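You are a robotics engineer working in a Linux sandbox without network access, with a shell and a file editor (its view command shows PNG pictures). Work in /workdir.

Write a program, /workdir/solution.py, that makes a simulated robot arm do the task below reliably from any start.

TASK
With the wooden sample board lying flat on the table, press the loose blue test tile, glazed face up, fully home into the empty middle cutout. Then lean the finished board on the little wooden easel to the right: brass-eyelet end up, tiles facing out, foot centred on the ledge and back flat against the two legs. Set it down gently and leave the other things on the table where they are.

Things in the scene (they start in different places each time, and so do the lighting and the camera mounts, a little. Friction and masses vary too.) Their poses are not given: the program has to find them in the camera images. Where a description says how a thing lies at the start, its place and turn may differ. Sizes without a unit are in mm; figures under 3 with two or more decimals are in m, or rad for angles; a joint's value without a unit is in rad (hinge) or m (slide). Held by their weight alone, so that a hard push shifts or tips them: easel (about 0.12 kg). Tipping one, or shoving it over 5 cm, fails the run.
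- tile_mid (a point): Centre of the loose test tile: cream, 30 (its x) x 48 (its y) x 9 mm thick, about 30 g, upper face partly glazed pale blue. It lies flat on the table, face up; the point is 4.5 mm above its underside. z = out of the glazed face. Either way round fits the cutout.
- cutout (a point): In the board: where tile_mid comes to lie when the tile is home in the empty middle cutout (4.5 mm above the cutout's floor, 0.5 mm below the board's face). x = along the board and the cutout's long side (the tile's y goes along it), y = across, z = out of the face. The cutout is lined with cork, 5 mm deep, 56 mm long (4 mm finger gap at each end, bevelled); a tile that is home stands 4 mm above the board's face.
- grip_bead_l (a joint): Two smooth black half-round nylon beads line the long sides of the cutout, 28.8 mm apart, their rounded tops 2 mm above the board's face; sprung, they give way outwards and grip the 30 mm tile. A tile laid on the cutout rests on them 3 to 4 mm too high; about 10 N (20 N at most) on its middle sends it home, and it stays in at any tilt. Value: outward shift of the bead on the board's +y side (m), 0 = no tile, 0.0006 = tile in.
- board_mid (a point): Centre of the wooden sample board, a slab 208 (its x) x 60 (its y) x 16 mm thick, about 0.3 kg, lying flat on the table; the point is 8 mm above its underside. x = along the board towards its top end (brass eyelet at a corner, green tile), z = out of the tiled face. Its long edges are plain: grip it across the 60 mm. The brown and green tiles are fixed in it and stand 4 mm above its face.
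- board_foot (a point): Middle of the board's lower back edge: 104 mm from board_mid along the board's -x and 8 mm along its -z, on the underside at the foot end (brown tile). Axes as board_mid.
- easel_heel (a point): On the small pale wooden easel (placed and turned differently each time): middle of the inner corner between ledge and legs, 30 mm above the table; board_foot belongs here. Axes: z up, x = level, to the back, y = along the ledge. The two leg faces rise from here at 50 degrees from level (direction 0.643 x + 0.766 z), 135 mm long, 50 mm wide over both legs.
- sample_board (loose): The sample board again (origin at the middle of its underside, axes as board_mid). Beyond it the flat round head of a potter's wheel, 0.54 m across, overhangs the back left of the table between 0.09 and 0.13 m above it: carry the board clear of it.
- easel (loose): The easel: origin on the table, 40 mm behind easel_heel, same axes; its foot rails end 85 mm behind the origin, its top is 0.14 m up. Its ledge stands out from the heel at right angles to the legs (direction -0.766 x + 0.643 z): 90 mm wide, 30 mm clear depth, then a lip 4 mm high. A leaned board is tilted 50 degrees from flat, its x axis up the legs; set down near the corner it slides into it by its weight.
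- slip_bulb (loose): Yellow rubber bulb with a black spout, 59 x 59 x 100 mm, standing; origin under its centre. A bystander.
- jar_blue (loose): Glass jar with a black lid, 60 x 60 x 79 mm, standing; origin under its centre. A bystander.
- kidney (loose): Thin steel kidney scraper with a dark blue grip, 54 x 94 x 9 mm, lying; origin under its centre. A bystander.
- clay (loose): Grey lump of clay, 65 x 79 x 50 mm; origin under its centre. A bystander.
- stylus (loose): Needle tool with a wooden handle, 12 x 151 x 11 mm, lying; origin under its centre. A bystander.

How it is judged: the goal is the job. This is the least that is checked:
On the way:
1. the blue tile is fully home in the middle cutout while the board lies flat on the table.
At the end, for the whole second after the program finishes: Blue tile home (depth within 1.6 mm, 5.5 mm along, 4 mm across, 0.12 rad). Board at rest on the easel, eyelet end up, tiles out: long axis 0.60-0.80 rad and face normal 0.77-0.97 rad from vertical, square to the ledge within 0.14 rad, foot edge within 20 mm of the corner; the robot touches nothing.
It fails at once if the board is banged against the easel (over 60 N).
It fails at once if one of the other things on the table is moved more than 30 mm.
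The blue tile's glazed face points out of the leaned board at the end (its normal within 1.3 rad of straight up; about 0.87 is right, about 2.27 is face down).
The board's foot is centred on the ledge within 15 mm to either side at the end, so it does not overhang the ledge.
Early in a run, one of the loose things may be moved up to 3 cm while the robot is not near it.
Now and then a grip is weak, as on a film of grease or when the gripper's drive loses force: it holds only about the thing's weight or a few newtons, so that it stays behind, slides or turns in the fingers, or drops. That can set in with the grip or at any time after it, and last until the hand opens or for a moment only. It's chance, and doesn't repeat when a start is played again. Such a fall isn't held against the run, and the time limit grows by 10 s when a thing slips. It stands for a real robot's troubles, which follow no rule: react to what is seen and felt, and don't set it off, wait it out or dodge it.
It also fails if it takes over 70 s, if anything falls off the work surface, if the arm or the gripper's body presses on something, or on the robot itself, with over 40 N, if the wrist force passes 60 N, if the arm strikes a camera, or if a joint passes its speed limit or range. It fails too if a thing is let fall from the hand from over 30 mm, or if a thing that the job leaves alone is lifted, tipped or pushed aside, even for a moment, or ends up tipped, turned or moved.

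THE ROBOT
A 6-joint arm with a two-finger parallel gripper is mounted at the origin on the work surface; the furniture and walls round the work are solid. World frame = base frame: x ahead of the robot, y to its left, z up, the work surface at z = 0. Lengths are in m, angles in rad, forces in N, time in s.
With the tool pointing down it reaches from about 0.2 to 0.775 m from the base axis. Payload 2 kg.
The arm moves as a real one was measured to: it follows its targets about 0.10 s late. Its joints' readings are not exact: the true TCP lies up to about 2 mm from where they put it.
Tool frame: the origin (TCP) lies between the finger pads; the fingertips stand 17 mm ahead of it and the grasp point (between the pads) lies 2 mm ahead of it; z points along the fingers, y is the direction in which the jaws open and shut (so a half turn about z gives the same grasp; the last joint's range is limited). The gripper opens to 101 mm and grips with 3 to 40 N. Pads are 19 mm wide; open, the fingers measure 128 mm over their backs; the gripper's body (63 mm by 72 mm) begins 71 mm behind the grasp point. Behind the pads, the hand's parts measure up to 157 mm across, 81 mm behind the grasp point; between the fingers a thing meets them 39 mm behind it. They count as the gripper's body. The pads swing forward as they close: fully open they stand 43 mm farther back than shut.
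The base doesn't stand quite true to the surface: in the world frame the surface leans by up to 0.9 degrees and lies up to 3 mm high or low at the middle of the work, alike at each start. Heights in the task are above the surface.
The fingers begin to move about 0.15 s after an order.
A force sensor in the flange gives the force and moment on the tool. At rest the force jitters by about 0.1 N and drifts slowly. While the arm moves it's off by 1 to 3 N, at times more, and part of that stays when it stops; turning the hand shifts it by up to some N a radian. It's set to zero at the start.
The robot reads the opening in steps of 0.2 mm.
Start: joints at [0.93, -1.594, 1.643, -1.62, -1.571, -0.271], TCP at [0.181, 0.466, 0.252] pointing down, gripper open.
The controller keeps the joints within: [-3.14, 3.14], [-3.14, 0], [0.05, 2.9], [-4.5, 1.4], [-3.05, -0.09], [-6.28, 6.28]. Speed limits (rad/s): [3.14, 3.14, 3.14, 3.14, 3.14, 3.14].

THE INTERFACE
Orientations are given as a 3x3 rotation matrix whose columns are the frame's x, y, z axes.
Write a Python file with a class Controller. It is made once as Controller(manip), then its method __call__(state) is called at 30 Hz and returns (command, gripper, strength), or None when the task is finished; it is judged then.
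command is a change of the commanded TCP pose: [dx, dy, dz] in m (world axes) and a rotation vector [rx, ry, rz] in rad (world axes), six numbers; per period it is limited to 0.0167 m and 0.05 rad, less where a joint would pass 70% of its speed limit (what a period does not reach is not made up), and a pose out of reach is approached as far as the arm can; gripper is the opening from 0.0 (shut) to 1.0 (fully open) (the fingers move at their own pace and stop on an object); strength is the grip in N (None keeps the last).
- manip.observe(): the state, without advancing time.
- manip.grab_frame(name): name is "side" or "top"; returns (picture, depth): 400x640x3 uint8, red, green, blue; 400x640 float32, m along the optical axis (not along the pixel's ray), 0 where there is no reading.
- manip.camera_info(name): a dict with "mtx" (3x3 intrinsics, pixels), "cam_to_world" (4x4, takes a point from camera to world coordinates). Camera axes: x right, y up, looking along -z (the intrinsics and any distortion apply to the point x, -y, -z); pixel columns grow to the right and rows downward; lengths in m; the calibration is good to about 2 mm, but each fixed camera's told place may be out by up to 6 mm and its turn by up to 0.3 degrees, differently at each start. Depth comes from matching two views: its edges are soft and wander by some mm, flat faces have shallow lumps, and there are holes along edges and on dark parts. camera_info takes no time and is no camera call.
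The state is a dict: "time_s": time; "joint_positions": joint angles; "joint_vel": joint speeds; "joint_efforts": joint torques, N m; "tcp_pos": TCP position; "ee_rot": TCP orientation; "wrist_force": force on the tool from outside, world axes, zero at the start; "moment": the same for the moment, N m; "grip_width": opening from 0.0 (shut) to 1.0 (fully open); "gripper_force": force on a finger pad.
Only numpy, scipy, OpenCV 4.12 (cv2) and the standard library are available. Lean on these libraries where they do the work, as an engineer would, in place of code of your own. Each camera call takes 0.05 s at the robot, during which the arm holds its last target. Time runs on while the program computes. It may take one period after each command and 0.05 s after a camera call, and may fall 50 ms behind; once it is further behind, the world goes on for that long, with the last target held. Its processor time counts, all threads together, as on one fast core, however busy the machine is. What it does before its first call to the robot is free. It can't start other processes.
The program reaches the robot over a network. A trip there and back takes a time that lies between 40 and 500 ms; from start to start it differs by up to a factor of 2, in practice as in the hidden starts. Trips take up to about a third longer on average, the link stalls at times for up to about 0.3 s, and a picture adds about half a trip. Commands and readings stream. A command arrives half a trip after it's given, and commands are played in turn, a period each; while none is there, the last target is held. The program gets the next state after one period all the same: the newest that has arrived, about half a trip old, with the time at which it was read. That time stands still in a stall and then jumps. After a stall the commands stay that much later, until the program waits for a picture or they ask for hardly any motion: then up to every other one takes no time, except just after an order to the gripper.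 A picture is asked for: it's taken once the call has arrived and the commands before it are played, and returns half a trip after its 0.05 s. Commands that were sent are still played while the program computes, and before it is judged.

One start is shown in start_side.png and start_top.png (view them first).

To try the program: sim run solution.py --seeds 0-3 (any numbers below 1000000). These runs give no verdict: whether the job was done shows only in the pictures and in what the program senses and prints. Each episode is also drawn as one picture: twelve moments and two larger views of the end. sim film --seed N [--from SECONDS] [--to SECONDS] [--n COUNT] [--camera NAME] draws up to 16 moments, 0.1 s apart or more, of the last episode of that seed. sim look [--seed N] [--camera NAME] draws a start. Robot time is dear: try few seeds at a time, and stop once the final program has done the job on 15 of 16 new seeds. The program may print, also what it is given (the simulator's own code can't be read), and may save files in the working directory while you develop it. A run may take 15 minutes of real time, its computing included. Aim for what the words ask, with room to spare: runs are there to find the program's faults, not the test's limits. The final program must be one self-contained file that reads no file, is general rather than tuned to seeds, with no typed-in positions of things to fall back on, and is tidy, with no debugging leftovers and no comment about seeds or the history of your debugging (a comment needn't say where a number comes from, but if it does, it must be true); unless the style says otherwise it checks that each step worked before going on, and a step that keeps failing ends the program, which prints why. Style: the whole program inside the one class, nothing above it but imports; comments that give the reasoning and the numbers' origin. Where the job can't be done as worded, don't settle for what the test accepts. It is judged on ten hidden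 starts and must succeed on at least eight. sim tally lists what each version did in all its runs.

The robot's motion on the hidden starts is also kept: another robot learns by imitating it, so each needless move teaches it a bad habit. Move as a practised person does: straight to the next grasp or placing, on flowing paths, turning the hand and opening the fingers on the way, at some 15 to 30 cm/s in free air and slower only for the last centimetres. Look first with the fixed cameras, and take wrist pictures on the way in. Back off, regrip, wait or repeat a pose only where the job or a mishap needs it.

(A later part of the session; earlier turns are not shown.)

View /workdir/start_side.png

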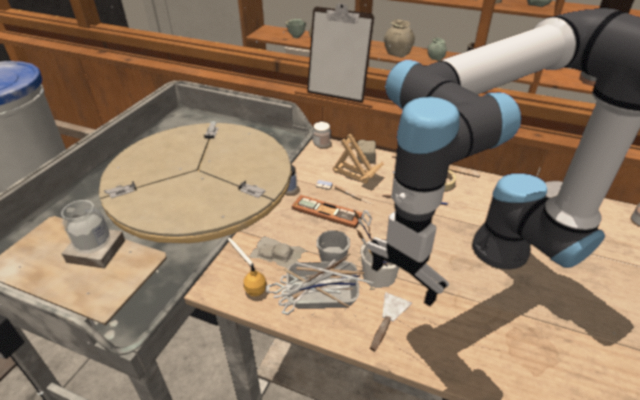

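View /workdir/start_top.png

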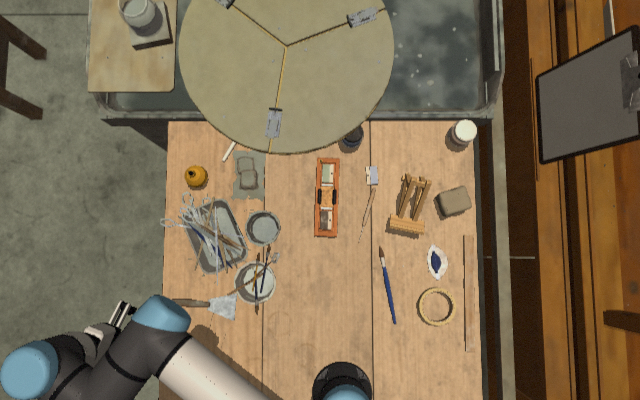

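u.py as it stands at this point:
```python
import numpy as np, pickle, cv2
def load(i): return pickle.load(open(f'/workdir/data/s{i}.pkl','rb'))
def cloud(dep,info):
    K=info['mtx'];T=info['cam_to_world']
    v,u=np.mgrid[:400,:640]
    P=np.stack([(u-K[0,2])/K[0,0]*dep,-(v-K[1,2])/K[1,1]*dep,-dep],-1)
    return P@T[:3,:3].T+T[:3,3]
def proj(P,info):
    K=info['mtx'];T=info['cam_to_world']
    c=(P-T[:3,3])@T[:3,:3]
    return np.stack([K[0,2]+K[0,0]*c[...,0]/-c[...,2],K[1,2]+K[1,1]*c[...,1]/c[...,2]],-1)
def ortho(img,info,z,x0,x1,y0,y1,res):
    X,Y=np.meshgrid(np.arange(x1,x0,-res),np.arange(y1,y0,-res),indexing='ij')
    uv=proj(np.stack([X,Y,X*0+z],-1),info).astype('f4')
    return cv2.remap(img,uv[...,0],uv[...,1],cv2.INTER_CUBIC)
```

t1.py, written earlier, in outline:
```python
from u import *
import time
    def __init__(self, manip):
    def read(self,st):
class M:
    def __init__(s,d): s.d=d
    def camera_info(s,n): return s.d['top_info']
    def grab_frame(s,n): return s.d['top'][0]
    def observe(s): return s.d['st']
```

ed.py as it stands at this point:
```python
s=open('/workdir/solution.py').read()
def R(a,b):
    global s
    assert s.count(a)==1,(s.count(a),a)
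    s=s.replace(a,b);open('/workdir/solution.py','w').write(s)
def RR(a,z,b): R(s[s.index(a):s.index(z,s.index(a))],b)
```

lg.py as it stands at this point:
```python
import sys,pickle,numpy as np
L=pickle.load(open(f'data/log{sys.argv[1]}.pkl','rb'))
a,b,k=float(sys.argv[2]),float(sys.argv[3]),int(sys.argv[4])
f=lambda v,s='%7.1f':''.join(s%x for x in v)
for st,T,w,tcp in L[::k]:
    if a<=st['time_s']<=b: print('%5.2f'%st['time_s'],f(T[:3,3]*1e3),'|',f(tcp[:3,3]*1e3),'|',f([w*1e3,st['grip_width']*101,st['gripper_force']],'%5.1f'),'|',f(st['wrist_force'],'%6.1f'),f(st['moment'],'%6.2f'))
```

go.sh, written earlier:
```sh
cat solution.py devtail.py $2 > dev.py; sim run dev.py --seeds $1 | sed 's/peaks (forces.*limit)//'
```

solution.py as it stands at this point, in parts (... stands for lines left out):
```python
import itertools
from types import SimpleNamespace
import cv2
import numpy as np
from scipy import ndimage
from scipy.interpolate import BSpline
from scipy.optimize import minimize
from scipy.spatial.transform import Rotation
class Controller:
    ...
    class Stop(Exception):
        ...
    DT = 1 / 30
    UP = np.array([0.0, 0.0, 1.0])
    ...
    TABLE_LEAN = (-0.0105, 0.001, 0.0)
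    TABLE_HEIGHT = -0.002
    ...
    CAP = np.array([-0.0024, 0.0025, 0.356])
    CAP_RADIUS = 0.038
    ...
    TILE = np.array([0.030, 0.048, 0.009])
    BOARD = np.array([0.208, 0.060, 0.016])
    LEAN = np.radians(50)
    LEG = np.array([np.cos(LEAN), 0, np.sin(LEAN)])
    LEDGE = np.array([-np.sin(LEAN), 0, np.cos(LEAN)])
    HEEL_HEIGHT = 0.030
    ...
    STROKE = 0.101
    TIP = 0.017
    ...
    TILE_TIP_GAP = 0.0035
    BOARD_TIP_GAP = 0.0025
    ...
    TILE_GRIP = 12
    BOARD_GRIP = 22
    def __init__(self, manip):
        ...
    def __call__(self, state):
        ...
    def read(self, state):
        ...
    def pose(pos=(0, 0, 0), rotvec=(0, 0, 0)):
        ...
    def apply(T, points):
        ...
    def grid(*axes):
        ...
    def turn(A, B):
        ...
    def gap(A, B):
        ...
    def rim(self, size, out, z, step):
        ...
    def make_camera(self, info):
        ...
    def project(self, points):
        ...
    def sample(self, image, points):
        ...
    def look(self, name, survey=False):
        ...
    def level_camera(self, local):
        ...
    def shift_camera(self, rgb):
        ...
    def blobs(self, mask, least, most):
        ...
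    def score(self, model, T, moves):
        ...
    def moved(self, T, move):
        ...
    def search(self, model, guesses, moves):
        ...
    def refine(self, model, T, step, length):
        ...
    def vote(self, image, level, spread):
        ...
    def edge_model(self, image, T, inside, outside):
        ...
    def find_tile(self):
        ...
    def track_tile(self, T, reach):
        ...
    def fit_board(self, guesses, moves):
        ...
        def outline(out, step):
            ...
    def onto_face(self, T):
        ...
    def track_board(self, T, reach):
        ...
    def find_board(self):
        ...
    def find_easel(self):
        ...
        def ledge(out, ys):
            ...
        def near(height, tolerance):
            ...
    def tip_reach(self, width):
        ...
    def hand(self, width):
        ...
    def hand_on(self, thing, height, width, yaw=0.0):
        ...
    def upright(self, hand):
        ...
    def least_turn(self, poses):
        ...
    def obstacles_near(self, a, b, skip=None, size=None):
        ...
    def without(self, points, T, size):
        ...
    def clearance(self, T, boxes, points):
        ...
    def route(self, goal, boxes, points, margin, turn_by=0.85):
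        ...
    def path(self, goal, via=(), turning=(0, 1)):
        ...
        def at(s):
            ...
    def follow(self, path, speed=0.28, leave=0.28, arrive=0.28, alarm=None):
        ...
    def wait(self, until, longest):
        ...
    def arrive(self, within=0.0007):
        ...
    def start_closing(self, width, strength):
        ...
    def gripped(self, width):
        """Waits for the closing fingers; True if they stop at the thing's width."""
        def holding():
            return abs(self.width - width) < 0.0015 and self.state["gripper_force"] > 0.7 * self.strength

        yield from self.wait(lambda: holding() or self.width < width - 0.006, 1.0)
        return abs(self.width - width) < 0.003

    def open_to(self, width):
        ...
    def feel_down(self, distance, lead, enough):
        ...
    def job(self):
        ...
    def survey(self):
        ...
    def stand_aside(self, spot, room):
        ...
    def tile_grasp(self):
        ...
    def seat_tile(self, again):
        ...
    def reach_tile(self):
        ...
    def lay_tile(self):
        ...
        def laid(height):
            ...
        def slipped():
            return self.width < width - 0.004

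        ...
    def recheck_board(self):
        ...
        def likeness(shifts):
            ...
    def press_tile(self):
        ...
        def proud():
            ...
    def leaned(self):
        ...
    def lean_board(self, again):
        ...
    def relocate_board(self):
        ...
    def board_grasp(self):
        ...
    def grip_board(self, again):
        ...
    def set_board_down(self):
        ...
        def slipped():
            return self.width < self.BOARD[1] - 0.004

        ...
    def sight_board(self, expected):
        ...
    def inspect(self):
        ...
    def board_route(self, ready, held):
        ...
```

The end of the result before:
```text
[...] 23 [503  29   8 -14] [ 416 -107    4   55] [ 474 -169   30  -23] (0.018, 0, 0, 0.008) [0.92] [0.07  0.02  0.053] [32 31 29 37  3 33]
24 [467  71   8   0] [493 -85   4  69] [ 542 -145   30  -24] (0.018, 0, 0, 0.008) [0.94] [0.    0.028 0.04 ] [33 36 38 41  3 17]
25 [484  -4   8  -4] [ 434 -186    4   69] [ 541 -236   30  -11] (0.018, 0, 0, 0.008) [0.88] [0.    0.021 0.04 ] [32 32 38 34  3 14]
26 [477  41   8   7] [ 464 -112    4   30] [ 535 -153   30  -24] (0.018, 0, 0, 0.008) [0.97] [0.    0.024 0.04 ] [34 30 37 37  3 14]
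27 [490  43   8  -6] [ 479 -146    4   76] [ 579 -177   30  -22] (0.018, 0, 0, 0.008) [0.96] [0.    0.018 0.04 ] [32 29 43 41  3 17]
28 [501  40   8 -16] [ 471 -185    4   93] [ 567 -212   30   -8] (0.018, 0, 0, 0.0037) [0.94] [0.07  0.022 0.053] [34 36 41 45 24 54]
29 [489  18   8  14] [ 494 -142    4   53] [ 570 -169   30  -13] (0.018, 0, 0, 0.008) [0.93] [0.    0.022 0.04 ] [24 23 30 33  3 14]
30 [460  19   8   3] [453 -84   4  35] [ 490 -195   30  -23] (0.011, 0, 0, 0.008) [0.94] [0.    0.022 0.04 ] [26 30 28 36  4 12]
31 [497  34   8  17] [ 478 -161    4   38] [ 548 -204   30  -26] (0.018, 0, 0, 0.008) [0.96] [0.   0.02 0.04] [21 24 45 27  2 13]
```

```bash
cd /workdir; cat > t7.py <<'E'
from u import *
from solution import Controller
from t1 import M,patch
o=[];r=lambda a,n:np.linspace(a,-a,n)
for i in range(32):
    d=load(i);c=Controller(M(d));c.look('top',True);c.board=c.find_board();c.dbg={};t=c.find_tile()
    cv2.circle(c.blueness,tuple(c.project(t[:3,3]).astype(int)),14,0,-1);u=c.find_tile()
    print(i,[round(float(v),2) for v in c.dbg.values()],None if u is None else u[:2,3].round(2),end=' | ')
    if u is not None:
      B=patch(c,d['top'][0][0],u,r(.06,241),r(.06,241),lambda x:.0045);cv2.rectangle(B,(72,90),(168,150),(0,255,0));o.append(B)
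cv2.imwrite('a.png',np.hstack(o[:8])[...,::-1])
E
python3 t7.py
```

View /workdir/a.png

```text
0 [0.91, 0.72] [0.22 0.32] | 1 [0.92, 0.75] [0.21 0.29] | 2 [0.94, 0.76] [0.21 0.29] | 3 [0.87, 0.73] [0.22 0.29] | 4 [0.92, 0.72] [0.21 0.29] | 5 [0.97, 0.74] [0.23 0.3 ] | 6 [0.89, 0.76] [0.21 0.29] | 7 [0.97, 0.74] [0.21 0.29] | 8 [0.94, 0.8] [0.22 0.28] | 9 [0.95, 0.77] [0.21 0.29] | 10 [0.93, 0.73] [0.22 0.28] | 11 [0.91, 0.73] [0.21 0.29] | 12 [1.0, 0.73] [0.22 0.3 ] | 13 [0.92, 0.74] [0.22 0.32] | 14 [0.96, 0.74] [0.21 0.3 ] | 15 [0.87, 0.73] [0.22 0.29] | 16 [0.89, 0.73] [0.28 0.2 ] | 17 [0.95, 0.75] [0.21 0.29] | 18 [0.92, 0.74] [0.22 0.29] | 19 [0.96, 0.76] [0.21 0.29] | 20 [0.86, 0.71] [0.21 0.29] | 21 [0.98, 0.75] [0.21 0.29] | 22 [0.9, 0.77] [0.2  0.28] | 23 [0.92, 0.7] [0.21 0.32] | 24 [0.94, 0.73] [0.21 0.29] | 25 [0.88, 0.73] [0.21 0.29] | 26 [0.97, 0.73] [0.22 0.32] | 27 [0.96, 0.74] [0.22 0.29] | 28 [0.94, 0.7] None | 29 [0.93, 0.74] [0.21 0.32] | 30 [0.94, 0.71] [0.2  0.29] | 31 [0.96, 0.77] [0.23 0.29] |
```

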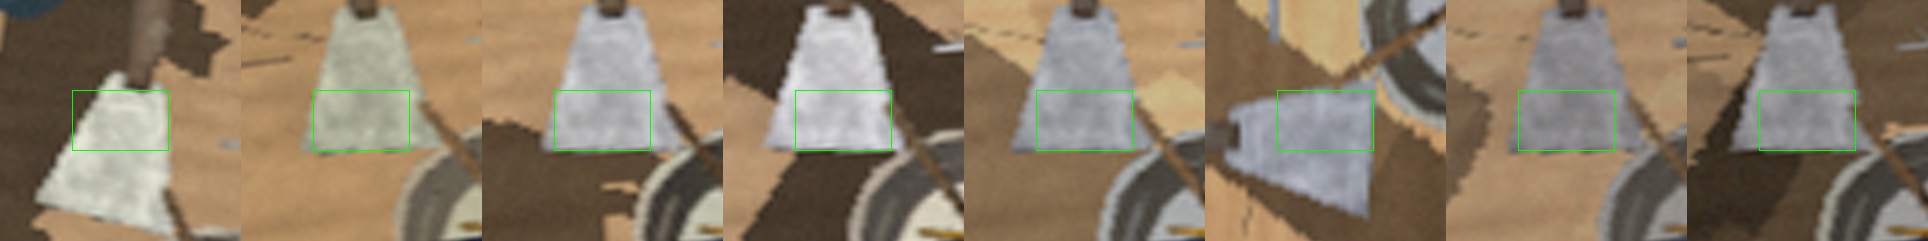

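```bash
cd /workdir; python3 - <<'E'
from ed import R,RR
R('''self.BOARD[2] / 2 + z)]
''','''self.BOARD[2] / 2 + z)]
            # Nor can it have gone far, so a grey blade elsewhere never stands in for a hidden tile.
            guesses = [T for T in guesses if self.gap(T, self.tile) < 0.2]
''')
RR("        It leaves and arrives along","    def path(",'''        It leaves and arrives along the fingers. Near an end that is itself tighter than the
        margin, the room needed shrinks to what that end has.
        """
        start = self.target
        ends = [(T, self.clearance(T, boxes, points) - 0.002) for T in (start, goal)]

        def spare(T):
            needed = min(margin, *(room + 0.2 * max(self.gap(T, end) - 0.05, 0) for end, room in ends))
            return self.clearance(T, boxes, points) - needed

        best = (-np.inf, None)
        for height in min(start[2, 3], goal[2, 3]) + np.array([0.045, 0.07, 0.1, 0.14, 0.2]):
            out, back = (-T[:3, 2] * max(height - T[2, 3], 0) for T in (start, goal))
            via = [start[:3, 3] + out * k for k in (0.5, 1) if out.any()]
            via += [goal[:3, 3] + back * k for k in (1, 0.5) if back.any()]
            path = self.path(goal, via, (0.2 * out.any(), turn_by if back.any() else 1))
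            least = min(spare(path(s)) for s in np.linspace(0.08, 0.92, 15))
            if least > best[0]:
                best = (least, path)
            if least >= 0:
                break
        return best[1]

''')
E
python3 -c "
from u import *
for i in range(4):
  d=load(i)
  for n in ('top','side'):
    dep=d[n][0][1];P=cloud(dep,d[n+'_info'])[dep>0];P=P[(abs(P[:,0]-.33)<.08)&(abs(P[:,1]-.21)<.08)];print(n,P[np.argsort(P[:,2])[-2:]].round(3).tolist())
"
cat > t8.py <<'E'
from u import *
from solution import Controller
from t1 import M
img=np.full((700,1500,3),255,'u1')
for i in range(32):
    c=Controller(M(load(i)));c.look('top',True);c.board=c.find_board();c.tile=c.find_tile();c.arrive=lambda *a:1/0
    P=[]
    try:
        for T in c.reach_tile(): P.append(T[:3,3])
    except ZeroDivisionError: pass
    P=np.array(P);k=abs(P[:,1]-.2).argmin();print(P[k].round(3),len(P),end=';')
    for p in P: cv2.circle(img,(int((.5-p[1])*2000),int(650-p[2]*2000)),2,(i*8,0,255-i*8),-1)
L=pickle.load(open('data/log360003.pkl','rb'))
for st,T,w,t in L: cv2.circle(img,(int((.5-t[1,3])*2000),int(650-t[2,3]*2000)),2,(0,160,0),-1)
cv2.imwrite('a.png',img)
E
python3 t8.py
```

View /workdir/a.png

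```text
top [[0.257, 0.28, 0.61], [0.257, 0.289, 0.61]]
side [[0.255, 0.287, 0.597], [0.252, 0.281, 0.597]]
top [[0.251, 0.282, 0.605], [0.257, 0.285, 0.605]]
side [[0.253, 0.286, 0.605], [0.254, 0.288, 0.605]]
top [[0.255, 0.279, 0.611], [0.251, 0.288, 0.612]]
side [[0.264, 0.29, 0.598], [0.255, 0.288, 0.598]]
top [[0.252, 0.277, 0.61], [0.251, 0.271, 0.611]]
side [[0.262, 0.289, 0.605], [0.256, 0.288, 0.607]]
[0.304 0.199 0.197] 88;[0.3   0.199 0.201] 91;[0.327 0.204 0.198] 104;[0.275 0.199 0.199] 100;[0.282 0.202 0.202] 105;[0.291 0.198 0.193] 90;[0.293 0.203 0.201] 87;[0.279 0.202 0.199] 98;[0.27  0.197 0.204] 92;[0.298 0.199 0.196] 100;[0.297 0.198 0.199] 100;[0.303 0.2   0.2  ] 94;[0.297 0.199 0.192] 94;[0.378 0.2   0.192] 92;[0.353 0.204 0.203] 85;[0.296 0.196 0.201] 91;[0.278 0.201 0.199] 97;[0.279 0.202 0.199] 94;[0.316 0.198 0.195] 95;[0.344 0.203 0.193] 86;[0.286 0.203 0.204] 101;[0.389 0.199 0.198] 110;[0.298 0.199 0.194] 83;[0.291 0.196 0.194] 95;[0.329 0.203 0.205] 101;[0.282 0.203 0.204] 107;[0.312 0.197 0.195] 92;[0.308 0.203 0.2  ] 103;[0.3   0.196 0.2  ] 93;[0.318 0.198 0.198] 101;[0.313 0.198 0.192] 90;[0.306 0.2   0.201] 98;
```

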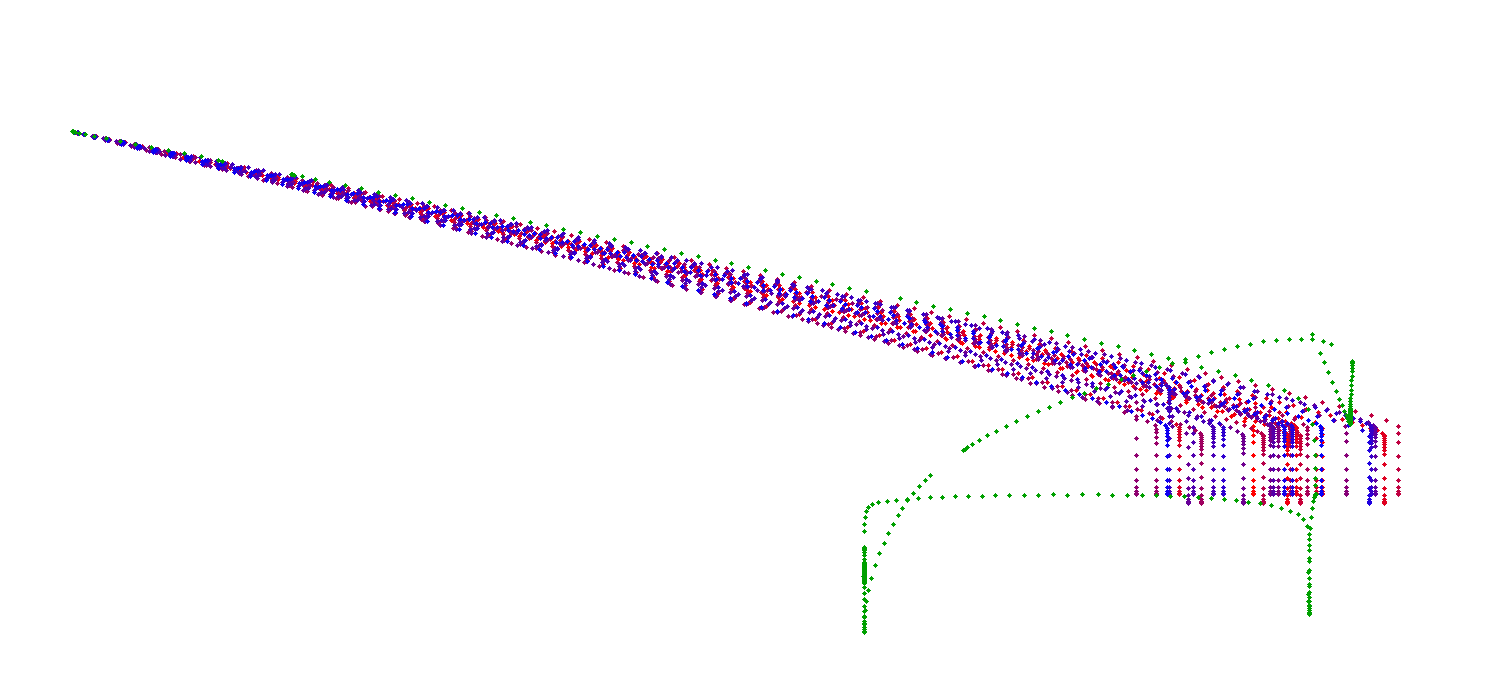

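```bash
cd /workdir; python3 - <<'E'
from ed import R,RR
RR("            via = [start[:3, 3] + out * k","            least = min","""            via = [T[:3, 3] + rise for T, rise in ((start, out), (goal, back)) if rise.any()]
            path = self.path(goal, via, (0.15 * out.any(), turn_by if back.any() else 1))
""")
R("np.linspace(0.08, 0.92, 15)","np.linspace(0.05, 0.95, 19)")
R("""        pace = np.minimum(speed, np.minimum(leave + 6 * done, arrive + 5 * (step.sum() - done)))
""","""        heading = np.diff(poses[:, :3, 3], axis=0) / (step[:, None] + 1e-9)
        bend_radius = step / (np.linalg.norm(np.gradient(heading, axis=0), axis=1) + 1e-9)
        # Bends are taken at 1.5 m/s^2, and the speed changes by no more than 5 cm/s a centimetre.
        pace = np.clip(np.sqrt(1.5 * bend_radius), 0.04, speed)
        pace[[0, -1]] = np.minimum(pace[[0, -1]], [leave, arrive])
        pace = (pace + 5 * abs(done - done[:, None])).min(1)
""")
R("points, 0.035, 0.75), arrive=0.15)","points, 0.035), arrive=0.15)")
R("""        # The lowest arc already clears everything as low as the board.
        path = self.route(over, boxes, points[points[:, 2] > 0.03], 0.012)
""","""        # The lowest arc already clears whatever lies flat on the table.
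        path = self.route(over, boxes, points[points[:, 2] > 0.03], 0.012, 0.95)
""")
R("""        if again:
            points = self.obstacles_near(self.target, grasp, self.board, self.BOARD)
            path = self.route(grasp, self.hand(self.opening), points, 0.015, 0.6)
        else:
            yield from self.wait(lambda: self.width > width - 0.012, 1.5)
            path = self.path(grasp)
        yield from self.follow(path, arrive=0.04)
""","""        if again:
            over = grasp @ self.pose((0, 0, -0.03))
            points = self.obstacles_near(self.target, over)
            yield from self.follow(self.route(over, self.hand(self.opening), points, 0.015), arrive=0.1)
        yield from self.wait(lambda: self.width > width - 0.012, 1.5)
        yield from self.follow(self.path(grasp), arrive=0.04)
""")
E
cat > inj1.py <<'E'
Dev=Controller
class Controller(Dev):
    # injected faults, chosen by start
    def recheck_board(s):
        Dev.recheck_board(s)
        if s.mode in(0,1) and not s.n:
            s.n=1; s.true=s.board; s.board=s.moved(s.board,((.011,0,0),(0,.007,0))[s.mode])
    def press_tile(s):
        if s.n==1: s.board=s.true; s.n=2
        return (yield from Dev.press_tile(s))
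    def __call__(s,st):
        s.mode={'375815':0,'375587':1,'361887':2,'377132':3}[s.id]
        r=Dev.__call__(s,st)
        if r is None: return r
        c,w,f=r; t=st['time_s']
        if s.mode>=2 and f==12 and s.opening<.04 and st['gripper_force']>5 and s.tcp[2,3]>(.02,.04)[s.mode-2] and not s.n: s.n=3;s.t0=t
        if s.n==3 and t<s.t0+.15: w=st['grip_width']+.02
        if f==22 and s.opening<.05 and not getattr(s,'bd',0):
            if s.tcp[2,3]>(-1,.03,.09,.13)[s.mode]: s.bw=1
            if getattr(s,'bw',0):
                s.bt=getattr(s,'bt',0)+1; f=3
                if s.mode in (1,) and s.bt<4: w=.061/.101
        elif getattr(s,'bw',0): s.bd=1
        return c,w,f
E
sh go.sh 0-3 inj1.py | cut -c1-170
```

```text
seed 0: ran (25.87 s)
  : {'wrist_N': 25.84, 'joint_speed': 0.43}
  printed:
    id 375815
    0.0 B[484.   35.4   8.  -16.8] T[ 457.2 -127.     4.5    9.5] board0=0.99 1.0 tile1=0.91 side2=0.64 grasp=0.03 0.018 0 0 0.008
    3.1 side0=0.68 moved=[ 0.7 -0.   0.   0.   0.   0. ] grasp=0.03 0.018 0 0 0.008
    4.3 B[482.4  37.4   8.  -16.8] board0=1.0 1.0
    6.2 B[492.9  34.2   8.  -16.8] rB=[1. 0. 0.] 0.8884 0.8869
    7.1 T[492.8  34.2  20.7  73.2]
    7.4 B[482.4  37.4   8.  -16.8]
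    9.1 press=23.642 0.0016
    9.4 s: the tile is not home: the press ended +1.6 mm off at 24 N
    10.5 B[481.8  37.3   8.  -16.9] T[492.4  34.2  20.5  72.7] board0=0.87 0.87 tile1=0.85 grasp=0.03 0.018 0 0 0.008
    11.8 grasp=0.03 0.018 0 0 0.008
    12.7 board0=0.11 0.0
    14.1 rB=[0. 0. 0.] 0.9 0.9
    14.9 T[482.1  38.3  20.9  73.1]
    16.9 press=12.2602 -0.0003
    17.0 bgrasp=0.002 0.074
    18.3 E[ 553.1 -147.9   30.   -14.2] easel=0.82
    18.8 WEAK 5.0
    19.0 WEAK 5.0
    19.2 WEAK 5.0
    19.4 WEAK 5.0
    19.4 route=0 0.0256 0.0407
    19.6 WEAK 4.9
    19.8 WEAK 4.8
    20.0 WEAK 4.8
    20.2 WEAK 4.8
    20.4 WEAK 4.8
    20.6 WEAK 4.9
    20.8 WEAK 4.9
    21.0 WEAK 4.9
    21.2 WEAK 4.9
    21.4 WEAK 4.9
    21.6 WEAK 4.9
    21.6 plane0=-0.0006 -0.0693 board1=0.5 0.51 inhand=[-1.2 -0.5  0.   0.  -0.   0.3]
    21.9 WEAK 4.9
    22.1 WEAK 4.9
    22.3 WEAK 4.9
    22.5 WEAK 4.9
    22.7 WEAK 4.9
    22.9 WEAK 4.9
    23.1 WEAK 5.0
    23.2 set=2.7239 [-0.74  0.04 -0.4 ]
    Done: the tile is home and the board leans on the easel.
    24.1 plane0=-0.0003 -0.0167 board1=0.59 0.67 final=[-1.3 -0.1  0.  -0.   0.   0. ] glaze=0.4
seed 1: ran (23.63 s, 0.16 s of it while the program computed)
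  : {'wrist_N': 23.73, 'joint_speed': 0.45}
  printed:
    id 375587
    0.0 B[486.3  37.8   8.   15.5] T[ 463.8 -161.4    4.5    2.3] board0=1.0 1.0 tile1=0.92 side2=0.69 grasp=0.03 0.018 0 0 0.008
    3.4 side0=0.65 moved=[-0.8 -2.3  0.   0.   0.  -0. ] grasp=0.03 0.018 0 0 0.008
    4.6 B[489.9  37.5   8.   15.4] board0=1.0 1.0
    6.9 B[488.   44.2   8.   15.4] rB=[0. 0. 0.] 0.9992 0.9992
    7.7 T[488.4  44.1  21.6 -74.6]
    8.0 B[489.9  37.5   8.   15.4]
    9.9 press=14.4911 -0.0003
    10.0 bgrasp=0.002 0.074
    11.2 E[ 571.1 -149.    30.   -17.6] easel=0.8
    11.6 route=0 0.0218 0.0402
    12.3 WEAK 6.6
    13.6 s: the board slipped out of the fingers
    15.0 B[483.5   8.6   8.    1.3] E[ 570.  -149.5   30.   -18.6] board0=1.0 1.0 easel=0.82 bgrasp=0.002 0.074
    16.9 E[ 569.9 -149.5   30.   -18. ] easel=0.8
    17.3 route=0 0.0249 0.0404
    19.4 plane0=-0.0012 -0.0124 board1=0.47 0.47 inhand=[-0.6 -0.9  0.   0.  -0.   0.2]
    21.1 set=3.9048 [-0.7   0.04 -0.31]
    Done: the tile is home and the board leans on the easel.
    22.1 plane0=-0.002 0.0382 board1=0.62 0.67 final=[-0.2 -0.4  0.  -0.   0.  -0. ] glaze=0.4
seed 2: ran (24.42 s, 0.29 s of it while the program computed)
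  : {'wrist_N': 21.81, 'joint_speed': 0.44}
  printed:
    id 361887
    0.0 B[476.2  38.6   8.  -14.1] T[ 523.5 -143.9    4.5  146.8] board0=1.0 1.0 tile1=0.94 side2=0.7 grasp=0.048 0.018 0 0 0.0071
    3.7 side0=0.7 moved=[ 0.7 -0.8  0.   0.   0.  -0. ] grasp=0.048 0.018 0 0 0.0071
    4.9 B[485.1  68.7   8.  -14.1] board0=1.0 1.0
    6.1 T[511.  -73.7  47.7 130.3]
    6.5 s: the tile slipped out of the fingers
    7.5 B[485.1  68.1   8.  -14.1] T[509.8 -95.1   4.5 139.3] board0=1.0 1.0 tile1=0.93 side2=0.69 grasp=0.03 0.018 1 0 0.0028
    9.6 side0=0.73 moved=[0.  0.8 0.  0.  0.  0. ] grasp=0.03 0.018 1 0 0.0028
    10.8 B[485.3  68.8   8.  -14.1] board0=1.0 1.0
    12.8 rB=[1. 0. 0.] 0.8577 0.855
    13.6 T[485.2  68.9  21.   75.9]
    15.9 press=14.0376 -0.0003
    16.0 bgrasp=0.002 0.074
    17.2 E[ 572.4 -173.    30.   -25.5] easel=0.8
    17.7 route=0.02 0.019 0.0441
    18.8 WEAK 6.8
    19.0 WEAK 6.8
    19.2 WEAK 6.9
    19.4 WEAK 6.9
    19.6 WEAK 6.9
    19.8 WEAK 6.9
    20.0 WEAK 6.9
    20.2 plane0=-0.0008 -0.0167 board1=0.48 0.47 inhand=[-1.7 -0.3  0.  -0.   0.   0.3]
    20.5 WEAK 6.9
    20.7 WEAK 6.9
    20.9 WEAK 6.9
    21.1 WEAK 6.9
    21.3 WEAK 6.9
    21.5 WEAK 6.5
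    21.7 WEAK 6.5
    21.8 set=3.9032 [0.17 0.02 0.38]
    Done: the tile is home and the board leans on the easel.
    22.9 plane0=-0.0008 0.004 board1=0.59 0.6 final=[-1.1  0.3  0.   0.  -0.  -0.1] glaze=0.41
seed 3: ran (23.12 s, 0.23 s of it while the program computed)
  : {'wrist_N': 21.83, 'joint_speed': 0.32}
  printed:
    id 377132
    0.0 B[489.6  94.4   8.    2.9] T[ 400.4 -148.1    4.5   75.9] board0=1.0 1.0 tile1=0.87 side2=0.73 grasp=0.03 0.018 0 0 0.008
    3.5 side0=0.65 moved=[ 2.5 -0.8  0.   0.   0.   0. ] grasp=0.03 0.018 0 0 0.008
    4.7 B[488.9  95.4   8.    2.8] board0=1.0 1.0
    5.8 WEAK 3.3
    6.1 T[447.5 -18.3  49.5  83.3]
    6.4 s: the tile slipped out of the fingers
    7.5 B[487.9  95.4   8.    2.8] T[431.  -46.8   4.5  83.2] board0=1.0 1.0 tile1=0.93 side2=0.78 grasp=0.03 0.018 0 0 0.008
    9.0 side0=0.66 moved=[ 2.5  0.   0.   0.   0.  -0. ] grasp=0.03 0.018 0 0 0.008
    10.2 B[489.   95.8   8.    2.9] board0=1.0 1.0
    11.7 rB=[0. 0. 0.] 0.977 0.977
    12.5 T[489.   95.8  21.   92.9]
    14.7 press=14.5123 -0.0003
    14.8 bgrasp=0.002 0.074
    16.0 E[ 553.8 -191.    30.   -22.5] easel=0.75
    16.4 route=0.04 0.0206 0.0475
    17.9 WEAK 5.4
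    18.1 WEAK 5.4
    18.3 WEAK 5.4
    18.5 WEAK 5.4
    18.7 WEAK 5.4
    18.9 WEAK 5.4
    19.1 plane0=-0.0024 -0.0297 board1=0.47 0.47 inhand=[-1.8  0.4  0.   0.  -0.   0. ]
    19.3 WEAK 5.4
    19.5 WEAK 5.4
    19.7 WEAK 5.4
    19.9 WEAK 5.4
    20.1 WEAK 5.4
    20.3 WEAK 5.4
    20.5 WEAK 5.4
    20.5 set=2.5302 [-0.06  0.03  0.23]
    Done: the tile is home and the board leans on the easel.
    21.6 plane0=-0.0018 0.0147 board1=0.58 0.6 final=[-0.8  0.9  0.   0.  -0.  -0.2] glaze=0.41
seed 0 drawn, picture: /workdir/pics/film_75_0.png
seed 1 drawn, picture: /workdir/pics/film_75_1.png
seed 2 drawn, picture: /workdir/pics/film_75_2.png
seed 3 drawn, picture: /workdir/pics/film_75_3.png
4 run
```

```bash
cd /workdir; sed -i 's/return self.width < width - 0.004/return self.width < width - 0.002/; s/return self.width < self.BOARD\[1\] - 0.004/return self.width < self.BOARD[1] - 0.002/; s/return abs(self.width - width) < 0.003/return abs(self.width - width) < 0.002/' solution.py; rm data/k* ; sh go.sh 19-28 | cut -c1-170 | grep -v -e "bgrasp=0.002 0.074$" -e drawn
```

```text
seed 19: ran (18.49 s, 0.18 s of it while the program computed)
  : {'wrist_N': 22.48, 'joint_speed': 0.4}
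  printed:
    id 357245
    0.0 B[510.1  22.9   8.  -15. ] T[530.3 -94.1   4.5  75.5] board0=0.99 1.0 tile1=0.96 side2=0.63 grasp=0.048 0.018 0 0 0.008
    3.5 side0=0.61 moved=[-2.3 -0.   0.   0.   0.  -0. ] grasp=0.048 0.018 0 0 0.008
    4.8 B[481.4  19.9   8.  -15. ] board0=0.98 1.0
    6.3 rB=[1. 1. 0.] 0.8181 0.8147
    7.1 T[481.3  19.9  21.6  75. ]
    10.3 press=12.9842 -0.0003
    11.6 E[ 462.6 -152.2   30.   -16.3] easel=0.83
    11.9 route=0.02 0.0325 0.0443
    14.1 plane0=-0.0004 0.0197 board1=0.46 0.44 inhand=[-1.9  0.8  0.  -0.  -0.   0.1]
    15.8 set=2.5981 [-0.24  0.04  0.02]
    Done: the tile is home and the board leans on the easel.
    16.9 plane0=-0.0014 0.0064 board1=0.63 0.67 final=[-0.9  1.3  0.  -0.   0.  -0.1] glaze=0.39
seed 20: ran (13.91 s, 0.2 s of it while the program computed)
  : {'wrist_N': 2.21, 'joint_speed': 0.39}
  printed:
    id 382247
    0.0 B[499.1  45.5   8.  -10.9] T[ 445.  -187.8    4.5   94.3] board0=0.99 1.0 tile1=0.86 side2=0.67 grasp=0.03 0.018 0 0 0.008
    3.9 s: the top camera did not find the wrist cap
    5.0 B[480.4  36.1   8.  -10.9] T[ 445.1 -187.7    4.5   94.2] board0=1.0 1.0 tile1=0.87 side2=0.66 grasp=0.048 0.018 0 0 0.008
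    7.1 s: the top camera did not find the wrist cap
    8.1 B[480.5  36.1   8.  -10.9] T[ 444.9 -187.8    4.5   94.1] board0=0.99 1.0 tile1=0.86 side2=0.67 grasp=0.048 0.018 0 0 0.008
    9.3 s: the top camera did not find the wrist cap
    10.3 B[480.5  36.1   8.  -10.9] T[ 444.8 -187.8    4.5   93.6] board0=0.99 1.0 tile1=0.86 side2=0.66 grasp=0.03 0.018 1 0 0.008
    12.6 s: the top camera did not find the wrist cap
    Stopped: four tries failed; in the last, the top camera did not find the wrist cap
seed 21: ran (18.41 s, 0.53 s of it while the program computed)
  : {'wrist_N': 21.21, 'joint_speed': 0.43}
  printed:
    id 374812
    0.0 B[497.2  32.7   8.  -14.2] T[ 654.  -136.5    4.5   82.1] board0=0.99 1.0 tile1=0.98 side2=0.58 grasp=0.03 0.018 0 0 0.008
    4.6 side0=0.49 moved=[ 3.  -0.8  0.   0.   0.   0. ] grasp=0.03 0.018 0 0 0.008
    5.7 B[496.6  34.1   8.  -14.2] board0=0.96 1.0
    6.4 WEAK 6.6
    6.6 WEAK 6.5
    6.8 WEAK 6.5
    7.0 WEAK 6.5
    7.2 WEAK 6.5
    7.4 WEAK 6.5
    7.6 rB=[1. 0. 0.] 0.9731 0.9727
    7.8 WEAK 6.5
    8.1 WEAK 6.5
    8.2 WEAK 6.5
    8.4 T[496.6  34.   20.9  75.8]
    10.4 press=14.0334 -0.0003
    11.7 E[ 514.8 -174.6   30.   -23.7] easel=0.84
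    12.1 route=0 0.0199 0.0405
    14.3 plane0=0.0003 -0.0454 board1=0.44 0.4 inhand=[-1.3  0.   0.   0.  -0.   0.5]
    15.8 set=5.6485 [-1.03  0.05 -0.72]
    Done: the tile is home and the board leans on the easel.
    16.9 plane0=-0.001 0.0108 board1=0.58 0.6 final=[-1.   1.4 -0.   0.  -0.  -0.3] glaze=0.38
seed 22: ran (17.65 s, 0.16 s of it while the program computed)
  : {'wrist_N': 22.53, 'joint_speed': 0.45}
  printed:
    id 378203
    0.0 B[485.7  81.8   8.    5.1] T[ 430.3 -108.9    4.5    1.9] board0=1.0 1.0 tile1=0.9 side2=0.68 grasp=0.03 0.018 1 0 0.0078
    3.2 side0=0.71 moved=[-0.7  1.7  0.   0.   0.   0. ] grasp=0.03 0.018 1 0 0.0078
    4.3 B[491.2  87.1   8.    5.1] board0=1.0 1.0
    4.7 WEAK 0.4
    6.9 rB=[0. 0. 0.] 0.9609 0.9609
    7.8 T[491.1  87.1  21.  -84.9]
    10.1 press=14.8722 -0.0003
    11.4 E[ 514.2 -158.    30.   -11.6] easel=0.83
    11.7 route=0.02 0.0199 0.044
    14.1 plane0=-0.0004 0.0144 board1=0.47 0.47 inhand=[-2.8 -0.9 -0.   0.  -0.   0.2]
    15.1 set=2.5592 [ 3.9  -0.02  2.86]
    Done: the tile is home and the board leans on the easel.
    16.2 plane0=0.0002 0.0077 board1=0.61 0.67 final=[-2.7 -1.3  0.   0.   0.  -0.1] glaze=0.38
seed 23: ran (17.72 s, 0.13 s of it while the program computed)
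  : {'wrist_N': 20.15, 'joint_speed': 0.42}
  printed:
    id 359115
    0.0 B[503.1  29.4   8.  -13.6] T[ 416.5 -106.6    4.5   55.2] board0=1.0 1.0 tile1=0.92 side2=0.66 grasp=0.03 0.018 0 0 0.008
    3.4 side0=0.66 moved=[ 0. -0.  0.  0.  0. -0.] grasp=0.03 0.018 0 0 0.008
    4.5 B[507.3  32.1   8.  -13.5] board0=0.99 1.0
    6.1 rB=[0. 0. 0.] 0.8586 0.8586
    6.9 T[507.2  32.1  20.7  76.5]
    9.7 press=12.4844 -0.0003
    11.0 E[ 452.6 -169.    30.   -21.9] easel=0.75
    11.3 route=0.04 0.0207 0.0478
    13.6 plane0=-0.0003 -0.0007 board1=0.44 0.43 inhand=[-3.4 -0.8 -0.  -0.  -0.   0.3]
    15.2 set=2.8072 [0.43 0.03 0.55]
    Done: the tile is home and the board leans on the easel.
    16.3 plane0=-0.0019 0.0153 board1=0.61 0.67 final=[-2.7  0.   0.  -0.   0.  -0.2] glaze=0.41
seed 24: ran (16.95 s, 0.15 s of it while the program computed)
  : {'wrist_N': 17.75, 'joint_speed': 0.4}
  printed:
    id 374312
    0.0 B[467.   70.7   8.    0.4] T[492.9 -85.    4.5  69.3] board0=1.0 1.0 tile1=0.94 side2=0.78 grasp=0.03 0.018 0 0 0.008
    3.5 T[500.3 -64.7   4.5  69.3] side0=0.76 moved=[22.5  5.7  0.   0.   0.  -0. ] grasp=0.03 0.018 0 0 0.008
    4.7 B[471.8  67.9   8.    0.3] board0=1.0 1.0
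    6.3 rB=[1. 0. 0.] 0.9691 0.9649
    7.0 T[471.7  68.   20.8  90.3]
    9.0 press=12.7041 -0.0003
    10.2 E[ 546.4 -148.4   30.   -23.8] easel=0.79
    10.6 route=0 0.0277 0.0403
    12.9 plane0=-0.001 -0.0278 board1=0.47 0.47 inhand=[-0.5  0.4 -0.   0.  -0.   0. ]
    14.4 set=3.8008 [-0.86  0.03 -0.6 ]
    Done: the tile is home and the board leans on the easel.
    15.5 plane0=-0.0026 0.0101 board1=0.63 0.67 final=[ 0.1  0.6 -0.  -0.   0.   0.2] glaze=0.32
seed 25: ran (17.42 s, 0.12 s of it while the program computed)
  : {'wrist_N': 20.88, 'joint_speed': 0.42}
  printed:
    id 357633
    0.0 B[484.3  -3.8   8.   -4.4] T[ 433.6 -185.9    4.5   68.6] board0=0.98 1.0 tile1=0.88 side2=0.57 grasp=0.03 0.018 0 0 0.008
    3.7 side0=0.58 moved=[-1.5  0.8  0.   0.   0.  -0. ] grasp=0.03 0.018 0 0 0.008
    4.9 B[486.   -1.9   8.   -4.4] board0=0.97 1.0
    6.6 rB=[1. 0. 0.] 0.9773 0.9762
    7.4 T[485.9  -1.9  21.   85.6]
    9.5 press=14.2359 -0.0003
    10.8 E[ 528.3 -214.5   30.   -11.9] easel=0.79
    11.1 route=0 0.0224 0.0406
    13.3 plane0=-0.0005 0.026 board1=0.46 0.53 inhand=[-0.9  0.3 -0.  -0.   0.   0.8]
    14.9 set=3.4497 [-0.84  0.07 -0.44]
    Done: the tile is home and the board leans on the easel.
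    15.9 plane0=-0.0005 0.0146 board1=0.51 0.64 final=[-0.6  1.5 -0.   0.  -0.   0.1] glaze=0.36
seed 26: ran (17.35 s, 0.1 s of it while the program computed)
  : {'wrist_N': 19.68, 'joint_speed': 0.4}
  printed:
    id 354727
    0.0 B[476.5  41.3   8.    7.1] T[ 464.1 -111.6    4.5   30. ] board0=0.99 1.0 tile1=0.97 side2=0.67 grasp=0.03 0.018 0 0 0.008
    3.3 T[ 445.2 -109.4    4.5   30. ] side0=0.68 moved=[-21.5  14.5   0.    0.    0.    0. ] grasp=0.03 0.018 0 0 0.008
    4.6 B[483.5  41.7   8.    7.1] board0=0.99 1.0
    6.6 rB=[1. 0. 0.] 0.9806 0.9766
    7.4 T[483.4  41.7  21.   97.1]
    9.4 press=12.0104 -0.0003
    10.7 E[ 541.9 -152.    30.   -23.3] easel=0.77
    11.1 route=0 0.0262 0.0402
    13.3 plane0=-0.0011 -0.0359 board1=0.46 0.45 inhand=[-2.  -0.3  0.  -0.   0.   0.1]
    14.8 set=3.9116 [0.   0.01 0.25]
    Done: the tile is home and the board leans on the easel.
    15.8 plane0=-0.0013 0.0038 board1=0.58 0.6 final=[-1.3 -0.1 -0.  -0.   0.   0. ] glaze=0.39
seed 27: ran (17.95 s, 0.21 s of it while the program computed)
  : {'wrist_N': 21.31, 'joint_speed': 0.39}
  printed:
    id 364205
    0.0 B[489.9  43.    8.   -6. ] T[ 478.8 -146.2    4.5   75.5] board0=1.0 1.0 tile1=0.96 side2=0.71 grasp=0.03 0.018 0 0 0.008
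    3.6 side0=0.68 moved=[ 2.5 -0.   0.   0.   0.   0. ] grasp=0.03 0.018 0 0 0.008
    4.7 B[488.7  39.4   8.   -5.9] board0=0.99 1.0
    6.5 rB=[0. 0. 0.] 0.9985 0.9985
    7.3 T[488.7  39.4  20.8  84.1]
    9.8 press=12.1911 -0.0003
    11.1 E[ 578.1 -181.5   30.   -22.2] easel=0.8
    11.5 route=0.02 0.0203 0.044
    13.9 plane0=-0.002 -0.0053 board1=0.48 0.47 inhand=[-1.1 -0.9 -0.   0.  -0.   0.7]
    15.4 set=2.9688 [-0.8   0.04 -0.41]
    Done: the tile is home and the board leans on the easel.
    16.4 plane0=-0.0022 0.021 board1=0.59 0.6 final=[-1.   0.4 -0.  -0.   0.  -0.3] glaze=0.42
seed 28: ran (19.0 s, 0.17 s of it while the program computed)
  : {'wrist_N': 21.24, 'joint_speed': 0.4}
  printed:
    id 347224
    0.0 B[500.8  40.3   8.  -15.9] T[ 470.5 -184.7    4.5   93.2] board0=1.0 1.0 tile1=0.94 side2=0.64 grasp=0.048 0.018 0 0 0.0037
    3.6 side0=0.69 moved=[-0.8 -0.   0.   0.   0.   0. ] grasp=0.048 0.018 0 0 0.0037
    4.8 B[486.6  30.6   8.  -15.9] board0=1.0 1.0
    6.7 rB=[1. 0. 0.] 0.8746 0.8746
    7.5 T[486.5  30.6  21.3  74.1]
    10.7 press=12.9418 -0.0003
    12.0 E[ 571.  -217.5   30.    -8.7] easel=0.78
    12.4 route=0 0.0223 0.0406
    14.8 plane0=-0.0014 0.0091 board1=0.51 0.53 inhand=[-0.1  0.7  0.   0.   0.   0.3]
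    16.4 set=2.608 [-0.4   0.04 -0.11]
    Done: the tile is home and the board leans on the easel.
    17.5 plane0=-0.0035 0.0152 board1=0.57 0.66 final=[ 0.5  1.3 -0.   0.  -0.   0.1] glaze=0.4
10 run
```

```bash
cd /workdir; python3 lg.py 378203 4.3 6.0 3;python3 lg.py 378203 14.6 15.8 2; python3 lg.py 374812 5.7 6.6 2; cat > t9.py <<'E'
from u import *
import glob
o=[];p=[]
for f in sorted(glob.glob('data/p*_2.pkl')):
    d=pickle.load(open(f,'rb'));im=d['top'][0][0];uv=np.round(proj(d['st']['tcp_pos']+[0,0,.356],d['top_info'])).astype(int)
    c=im[uv[1]-40:uv[1]+40,uv[0]-40:uv[0]+40];r,g,b=cv2.split(c.astype('f4')+4);q=(g+b)/2/r
    print(f[6:12],np.median(q[32:48,32:48]).round(2),end='; ')
    o.append(cv2.resize(np.vstack([c[...,::-1],cv2.applyColorMap(np.clip((q-.6)*230,0,255).astype('u1'),cv2.COLORMAP_TURBO)]),None,fx=2.2,fy=2.2))
o+=[o[0]*0]*(22-len(o))
cv2.imwrite('a.png',np.vstack([np.hstack(o[:11]),np.hstack(o[11:22])]))
E
python3 t9.py
```

View /workdir/a.png

```text
 4.35   435.4  -91.6   17.6 |   435.4  -91.6   17.6 |  18.0 48.1  0.0 |    0.9  -1.2   0.5   0.02 -0.00  0.02
 4.61   435.4  -91.6   17.6 |   435.4  -91.6   17.6 |  18.0 40.8  0.0 |    0.5  -1.0  -0.1   0.00 -0.02  0.02
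 4.69   435.4  -91.6   17.6 |   435.4  -91.6   17.6 |  18.0 30.3  0.4 |    0.3  -1.0   1.3   0.03  0.17  0.02
 4.69   435.4  -91.6   17.6 |   435.4  -91.6   17.6 |  18.0 30.3  0.4 |    0.3  -1.0   1.3   0.03  0.17  0.02
 4.69   435.4  -91.6   17.6 |   435.4  -91.6   17.6 |  18.0 30.3  0.4 |    0.3  -1.0   1.3   0.03  0.17  0.02
 5.01   435.4  -91.6   17.8 |   435.5  -91.7   17.7 |  18.0 29.4 10.7 |    0.6  -0.5   2.9   0.07  0.03 -0.01
 5.11   435.4  -91.5   21.1 |   435.5  -91.7   17.7 |  18.0 29.4 10.7 |    0.5  -0.3   2.8   0.06  0.03 -0.01
 5.21   436.3  -89.3   30.8 |   435.5  -91.7   17.7 |  18.0 29.4 10.6 |    0.9  -0.4   1.7  -0.01 -0.12  0.00
 5.31   440.0  -79.3   44.7 |   435.3  -91.5   18.5 |  18.0 29.4 10.9 |    0.4  -0.7  -0.4   0.01 -0.01  0.02
 5.41   445.6  -64.5   53.4 |   435.4  -90.9   23.2 |  18.0 29.4 10.9 |    0.5  -1.7  -0.9  -0.06  0.00  0.01
 5.51   450.7  -51.1   57.7 |   436.9  -87.0   33.9 |  18.0 29.4 10.9 |    0.2  -1.8   0.0  -0.18  0.06  0.01
 5.61   455.6  -38.1   60.2 |   441.6  -75.9   46.4 |  18.0 29.4 10.9 |    0.0  -1.7   1.7  -0.02  0.01  0.03
 5.71   460.5  -25.0   61.7 |   446.9  -62.0   54.1 |  18.0 29.4 10.9 |   -0.7  -1.0   0.1   0.01 -0.01  0.04
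 5.81   465.6  -11.6   62.4 |   451.8  -48.5   58.2 |  18.0 29.4 10.9 |   -0.3  -1.5   0.2  -0.00 -0.01  0.02
 5.90   470.8    2.2   62.5 |   456.3  -36.5   60.3 |  18.0 29.4 10.9 |    1.1  -0.6   0.2   0.01 -0.01 -0.01
14.62   574.1 -170.3  124.8 |   575.7 -170.7  136.3 |  48.0 59.2 26.9 |    1.9   1.4  -3.5   0.41  1.99  0.01
14.68   573.7 -170.3  122.5 |   575.0 -170.5  132.1 |  48.0 59.2 26.9 |    1.5   2.5  -3.4   0.44  2.03  0.03
14.76   573.5 -170.2  120.9 |   574.3 -170.4  127.5 |  48.0 59.2 26.9 |    1.1   2.4  -3.5   0.43  2.05  0.03
14.82   573.3 -170.2  119.8 |   573.9 -170.2  124.3 |  48.0 59.2 26.9 |    1.3   2.0  -3.0   0.43  2.03  0.02
14.89   573.3 -170.2  119.3 |   573.6 -170.2  122.1 |  48.0 59.2 26.9 |    0.3   2.0  -3.3   0.40  1.94  0.04
14.96   573.2 -170.2  119.2 |   573.3 -170.1  120.5 |  48.0 59.2 26.9 |    0.7   1.5  -2.5   0.41  1.94 -0.00
15.03   573.2 -170.2  118.9 |   573.4 -170.2  120.1 |  48.0 59.2 27.4 |   -0.5   3.2   3.3   0.29  0.69  0.10
15.09   573.2 -170.2  118.8 |   573.5 -170.2  120.0 |  48.0 59.2 27.5 |   -1.0   3.2   5.4   0.28  0.32  0.14
15.16   573.2 -170.2  118.8 |   573.5 -170.2  119.9 |  74.0 59.2 27.6 |   -0.8   3.3   6.8   0.28  0.11  0.14
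15.22   573.2 -170.2  118.8 |   573.6 -170.3  119.9 |  74.0 59.2 27.7 |   -0.8   3.0   8.1   0.26 -0.12  0.15
15.29   573.2 -170.2  118.8 |   573.6 -170.3  119.9 |  74.0 59.2 27.7 |   -1.0   3.2   8.1   0.27 -0.16  0.14
15.36   573.2 -170.2  118.8 |   573.7 -170.3  119.9 |  74.0 59.9  9.8 |    3.1   2.3   2.9   0.22  0.60  0.06
15.43   573.2 -170.2  118.8 |   573.3 -170.2  119.0 |  74.0 67.6  0.0 |    1.0   1.1   0.0   0.29  1.34  0.03
15.49   573.1 -170.1  118.9 |   573.2 -170.2  118.9 |  74.0 73.8  0.0 |    1.4   1.7  -0.4   0.28  1.33  0.02
15.56   572.2 -170.0  119.7 |   573.2 -170.2  118.8 |  74.0 74.0  0.0 |    1.2   1.7  -0.4   0.28  1.33  0.02
15.62   569.9 -169.5  121.7 |   573.2 -170.2  118.8 |  74.0 74.0  0.0 |    0.7   1.6  -0.6   0.28  1.32  0.02
15.69   565.7 -168.6  125.2 |   572.9 -170.1  119.1 |  74.0 74.0  0.0 |    1.4   0.9  -0.6   0.26  1.31  0.01
15.75   559.8 -167.4  130.3 |   571.9 -169.9  119.8 |  74.0 74.0  0.0 |    2.2   1.8  -0.6   0.27  1.33  0.00
 5.90   653.5 -135.2   17.6 |   653.5 -135.2   17.6 |  18.0 48.1  0.0 |    0.5  -2.0  -0.1   0.07  0.00  0.03
 5.96   653.5 -135.2   17.6 |   653.5 -135.2   17.5 |  18.0 41.9  0.0 |    0.2  -1.9   0.1   0.06 -0.01  0.05
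 6.03   653.5 -135.2   17.6 |   653.5 -135.3   17.5 |  18.0 32.5  0.0 |    0.5  -1.9  -0.0   0.06 -0.01  0.04
 6.10   653.5 -135.2   17.8 |   653.6 -135.3   17.7 |  18.0 29.4 11.3 |    0.4  -1.9   2.0   0.04 -0.05  0.06
 6.17   653.5 -135.2   19.5 |   653.6 -135.3   17.7 |  18.0 29.4 11.2 |    0.2  -1.8   1.7   0.06 -0.02  0.05
 6.23   653.4 -135.1   23.3 |   653.6 -135.3   17.7 |  18.0 29.4 11.1 |    0.0  -2.2   0.1   0.06 -0.01  0.06
 6.29   652.8 -134.5   30.2 |   653.5 -135.2   18.1 |  18.0 29.4 10.7 |   -0.3  -2.4  -0.8   0.06 -0.02  0.07
 6.36   651.1 -132.6   40.0 |   653.3 -135.1   20.0 |  18.0 29.6  6.9 |    0.9  -1.8  -1.4   0.04 -0.01  0.03
 6.43   646.8 -128.0   52.5 |   653.0 -134.8   24.8 |  18.0 29.6  6.6 |    0.0  -1.0  -1.6   0.02 -0.05  0.04
 6.49   638.5 -119.0   65.4 |   652.2 -134.1   31.1 |  18.0 29.6  6.5 |    0.4  -2.4  -1.4  -0.02 -0.08  0.03
 6.56   627.9 -107.6   74.7 |   650.1 -131.8   41.0 |  18.0 29.6  6.5 |    2.5  -2.7  -1.7  -0.08 -0.14  0.04
347224 1.42; 349821 1.36; 351086 1.29; 352222 1.3; 354727 1.4; 357245 1.36; 357633 1.36; 359115 1.34; 360003 1.33; 361887 1.4; 364205 1.39; 364837 1.3; 374312 1.28; 374812 1.41; 375587 1.32; 375815 1.39; 376903 1.4; 377132 1.36; 377773 1.39; 378203 1.33; 382247 1.3;
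```

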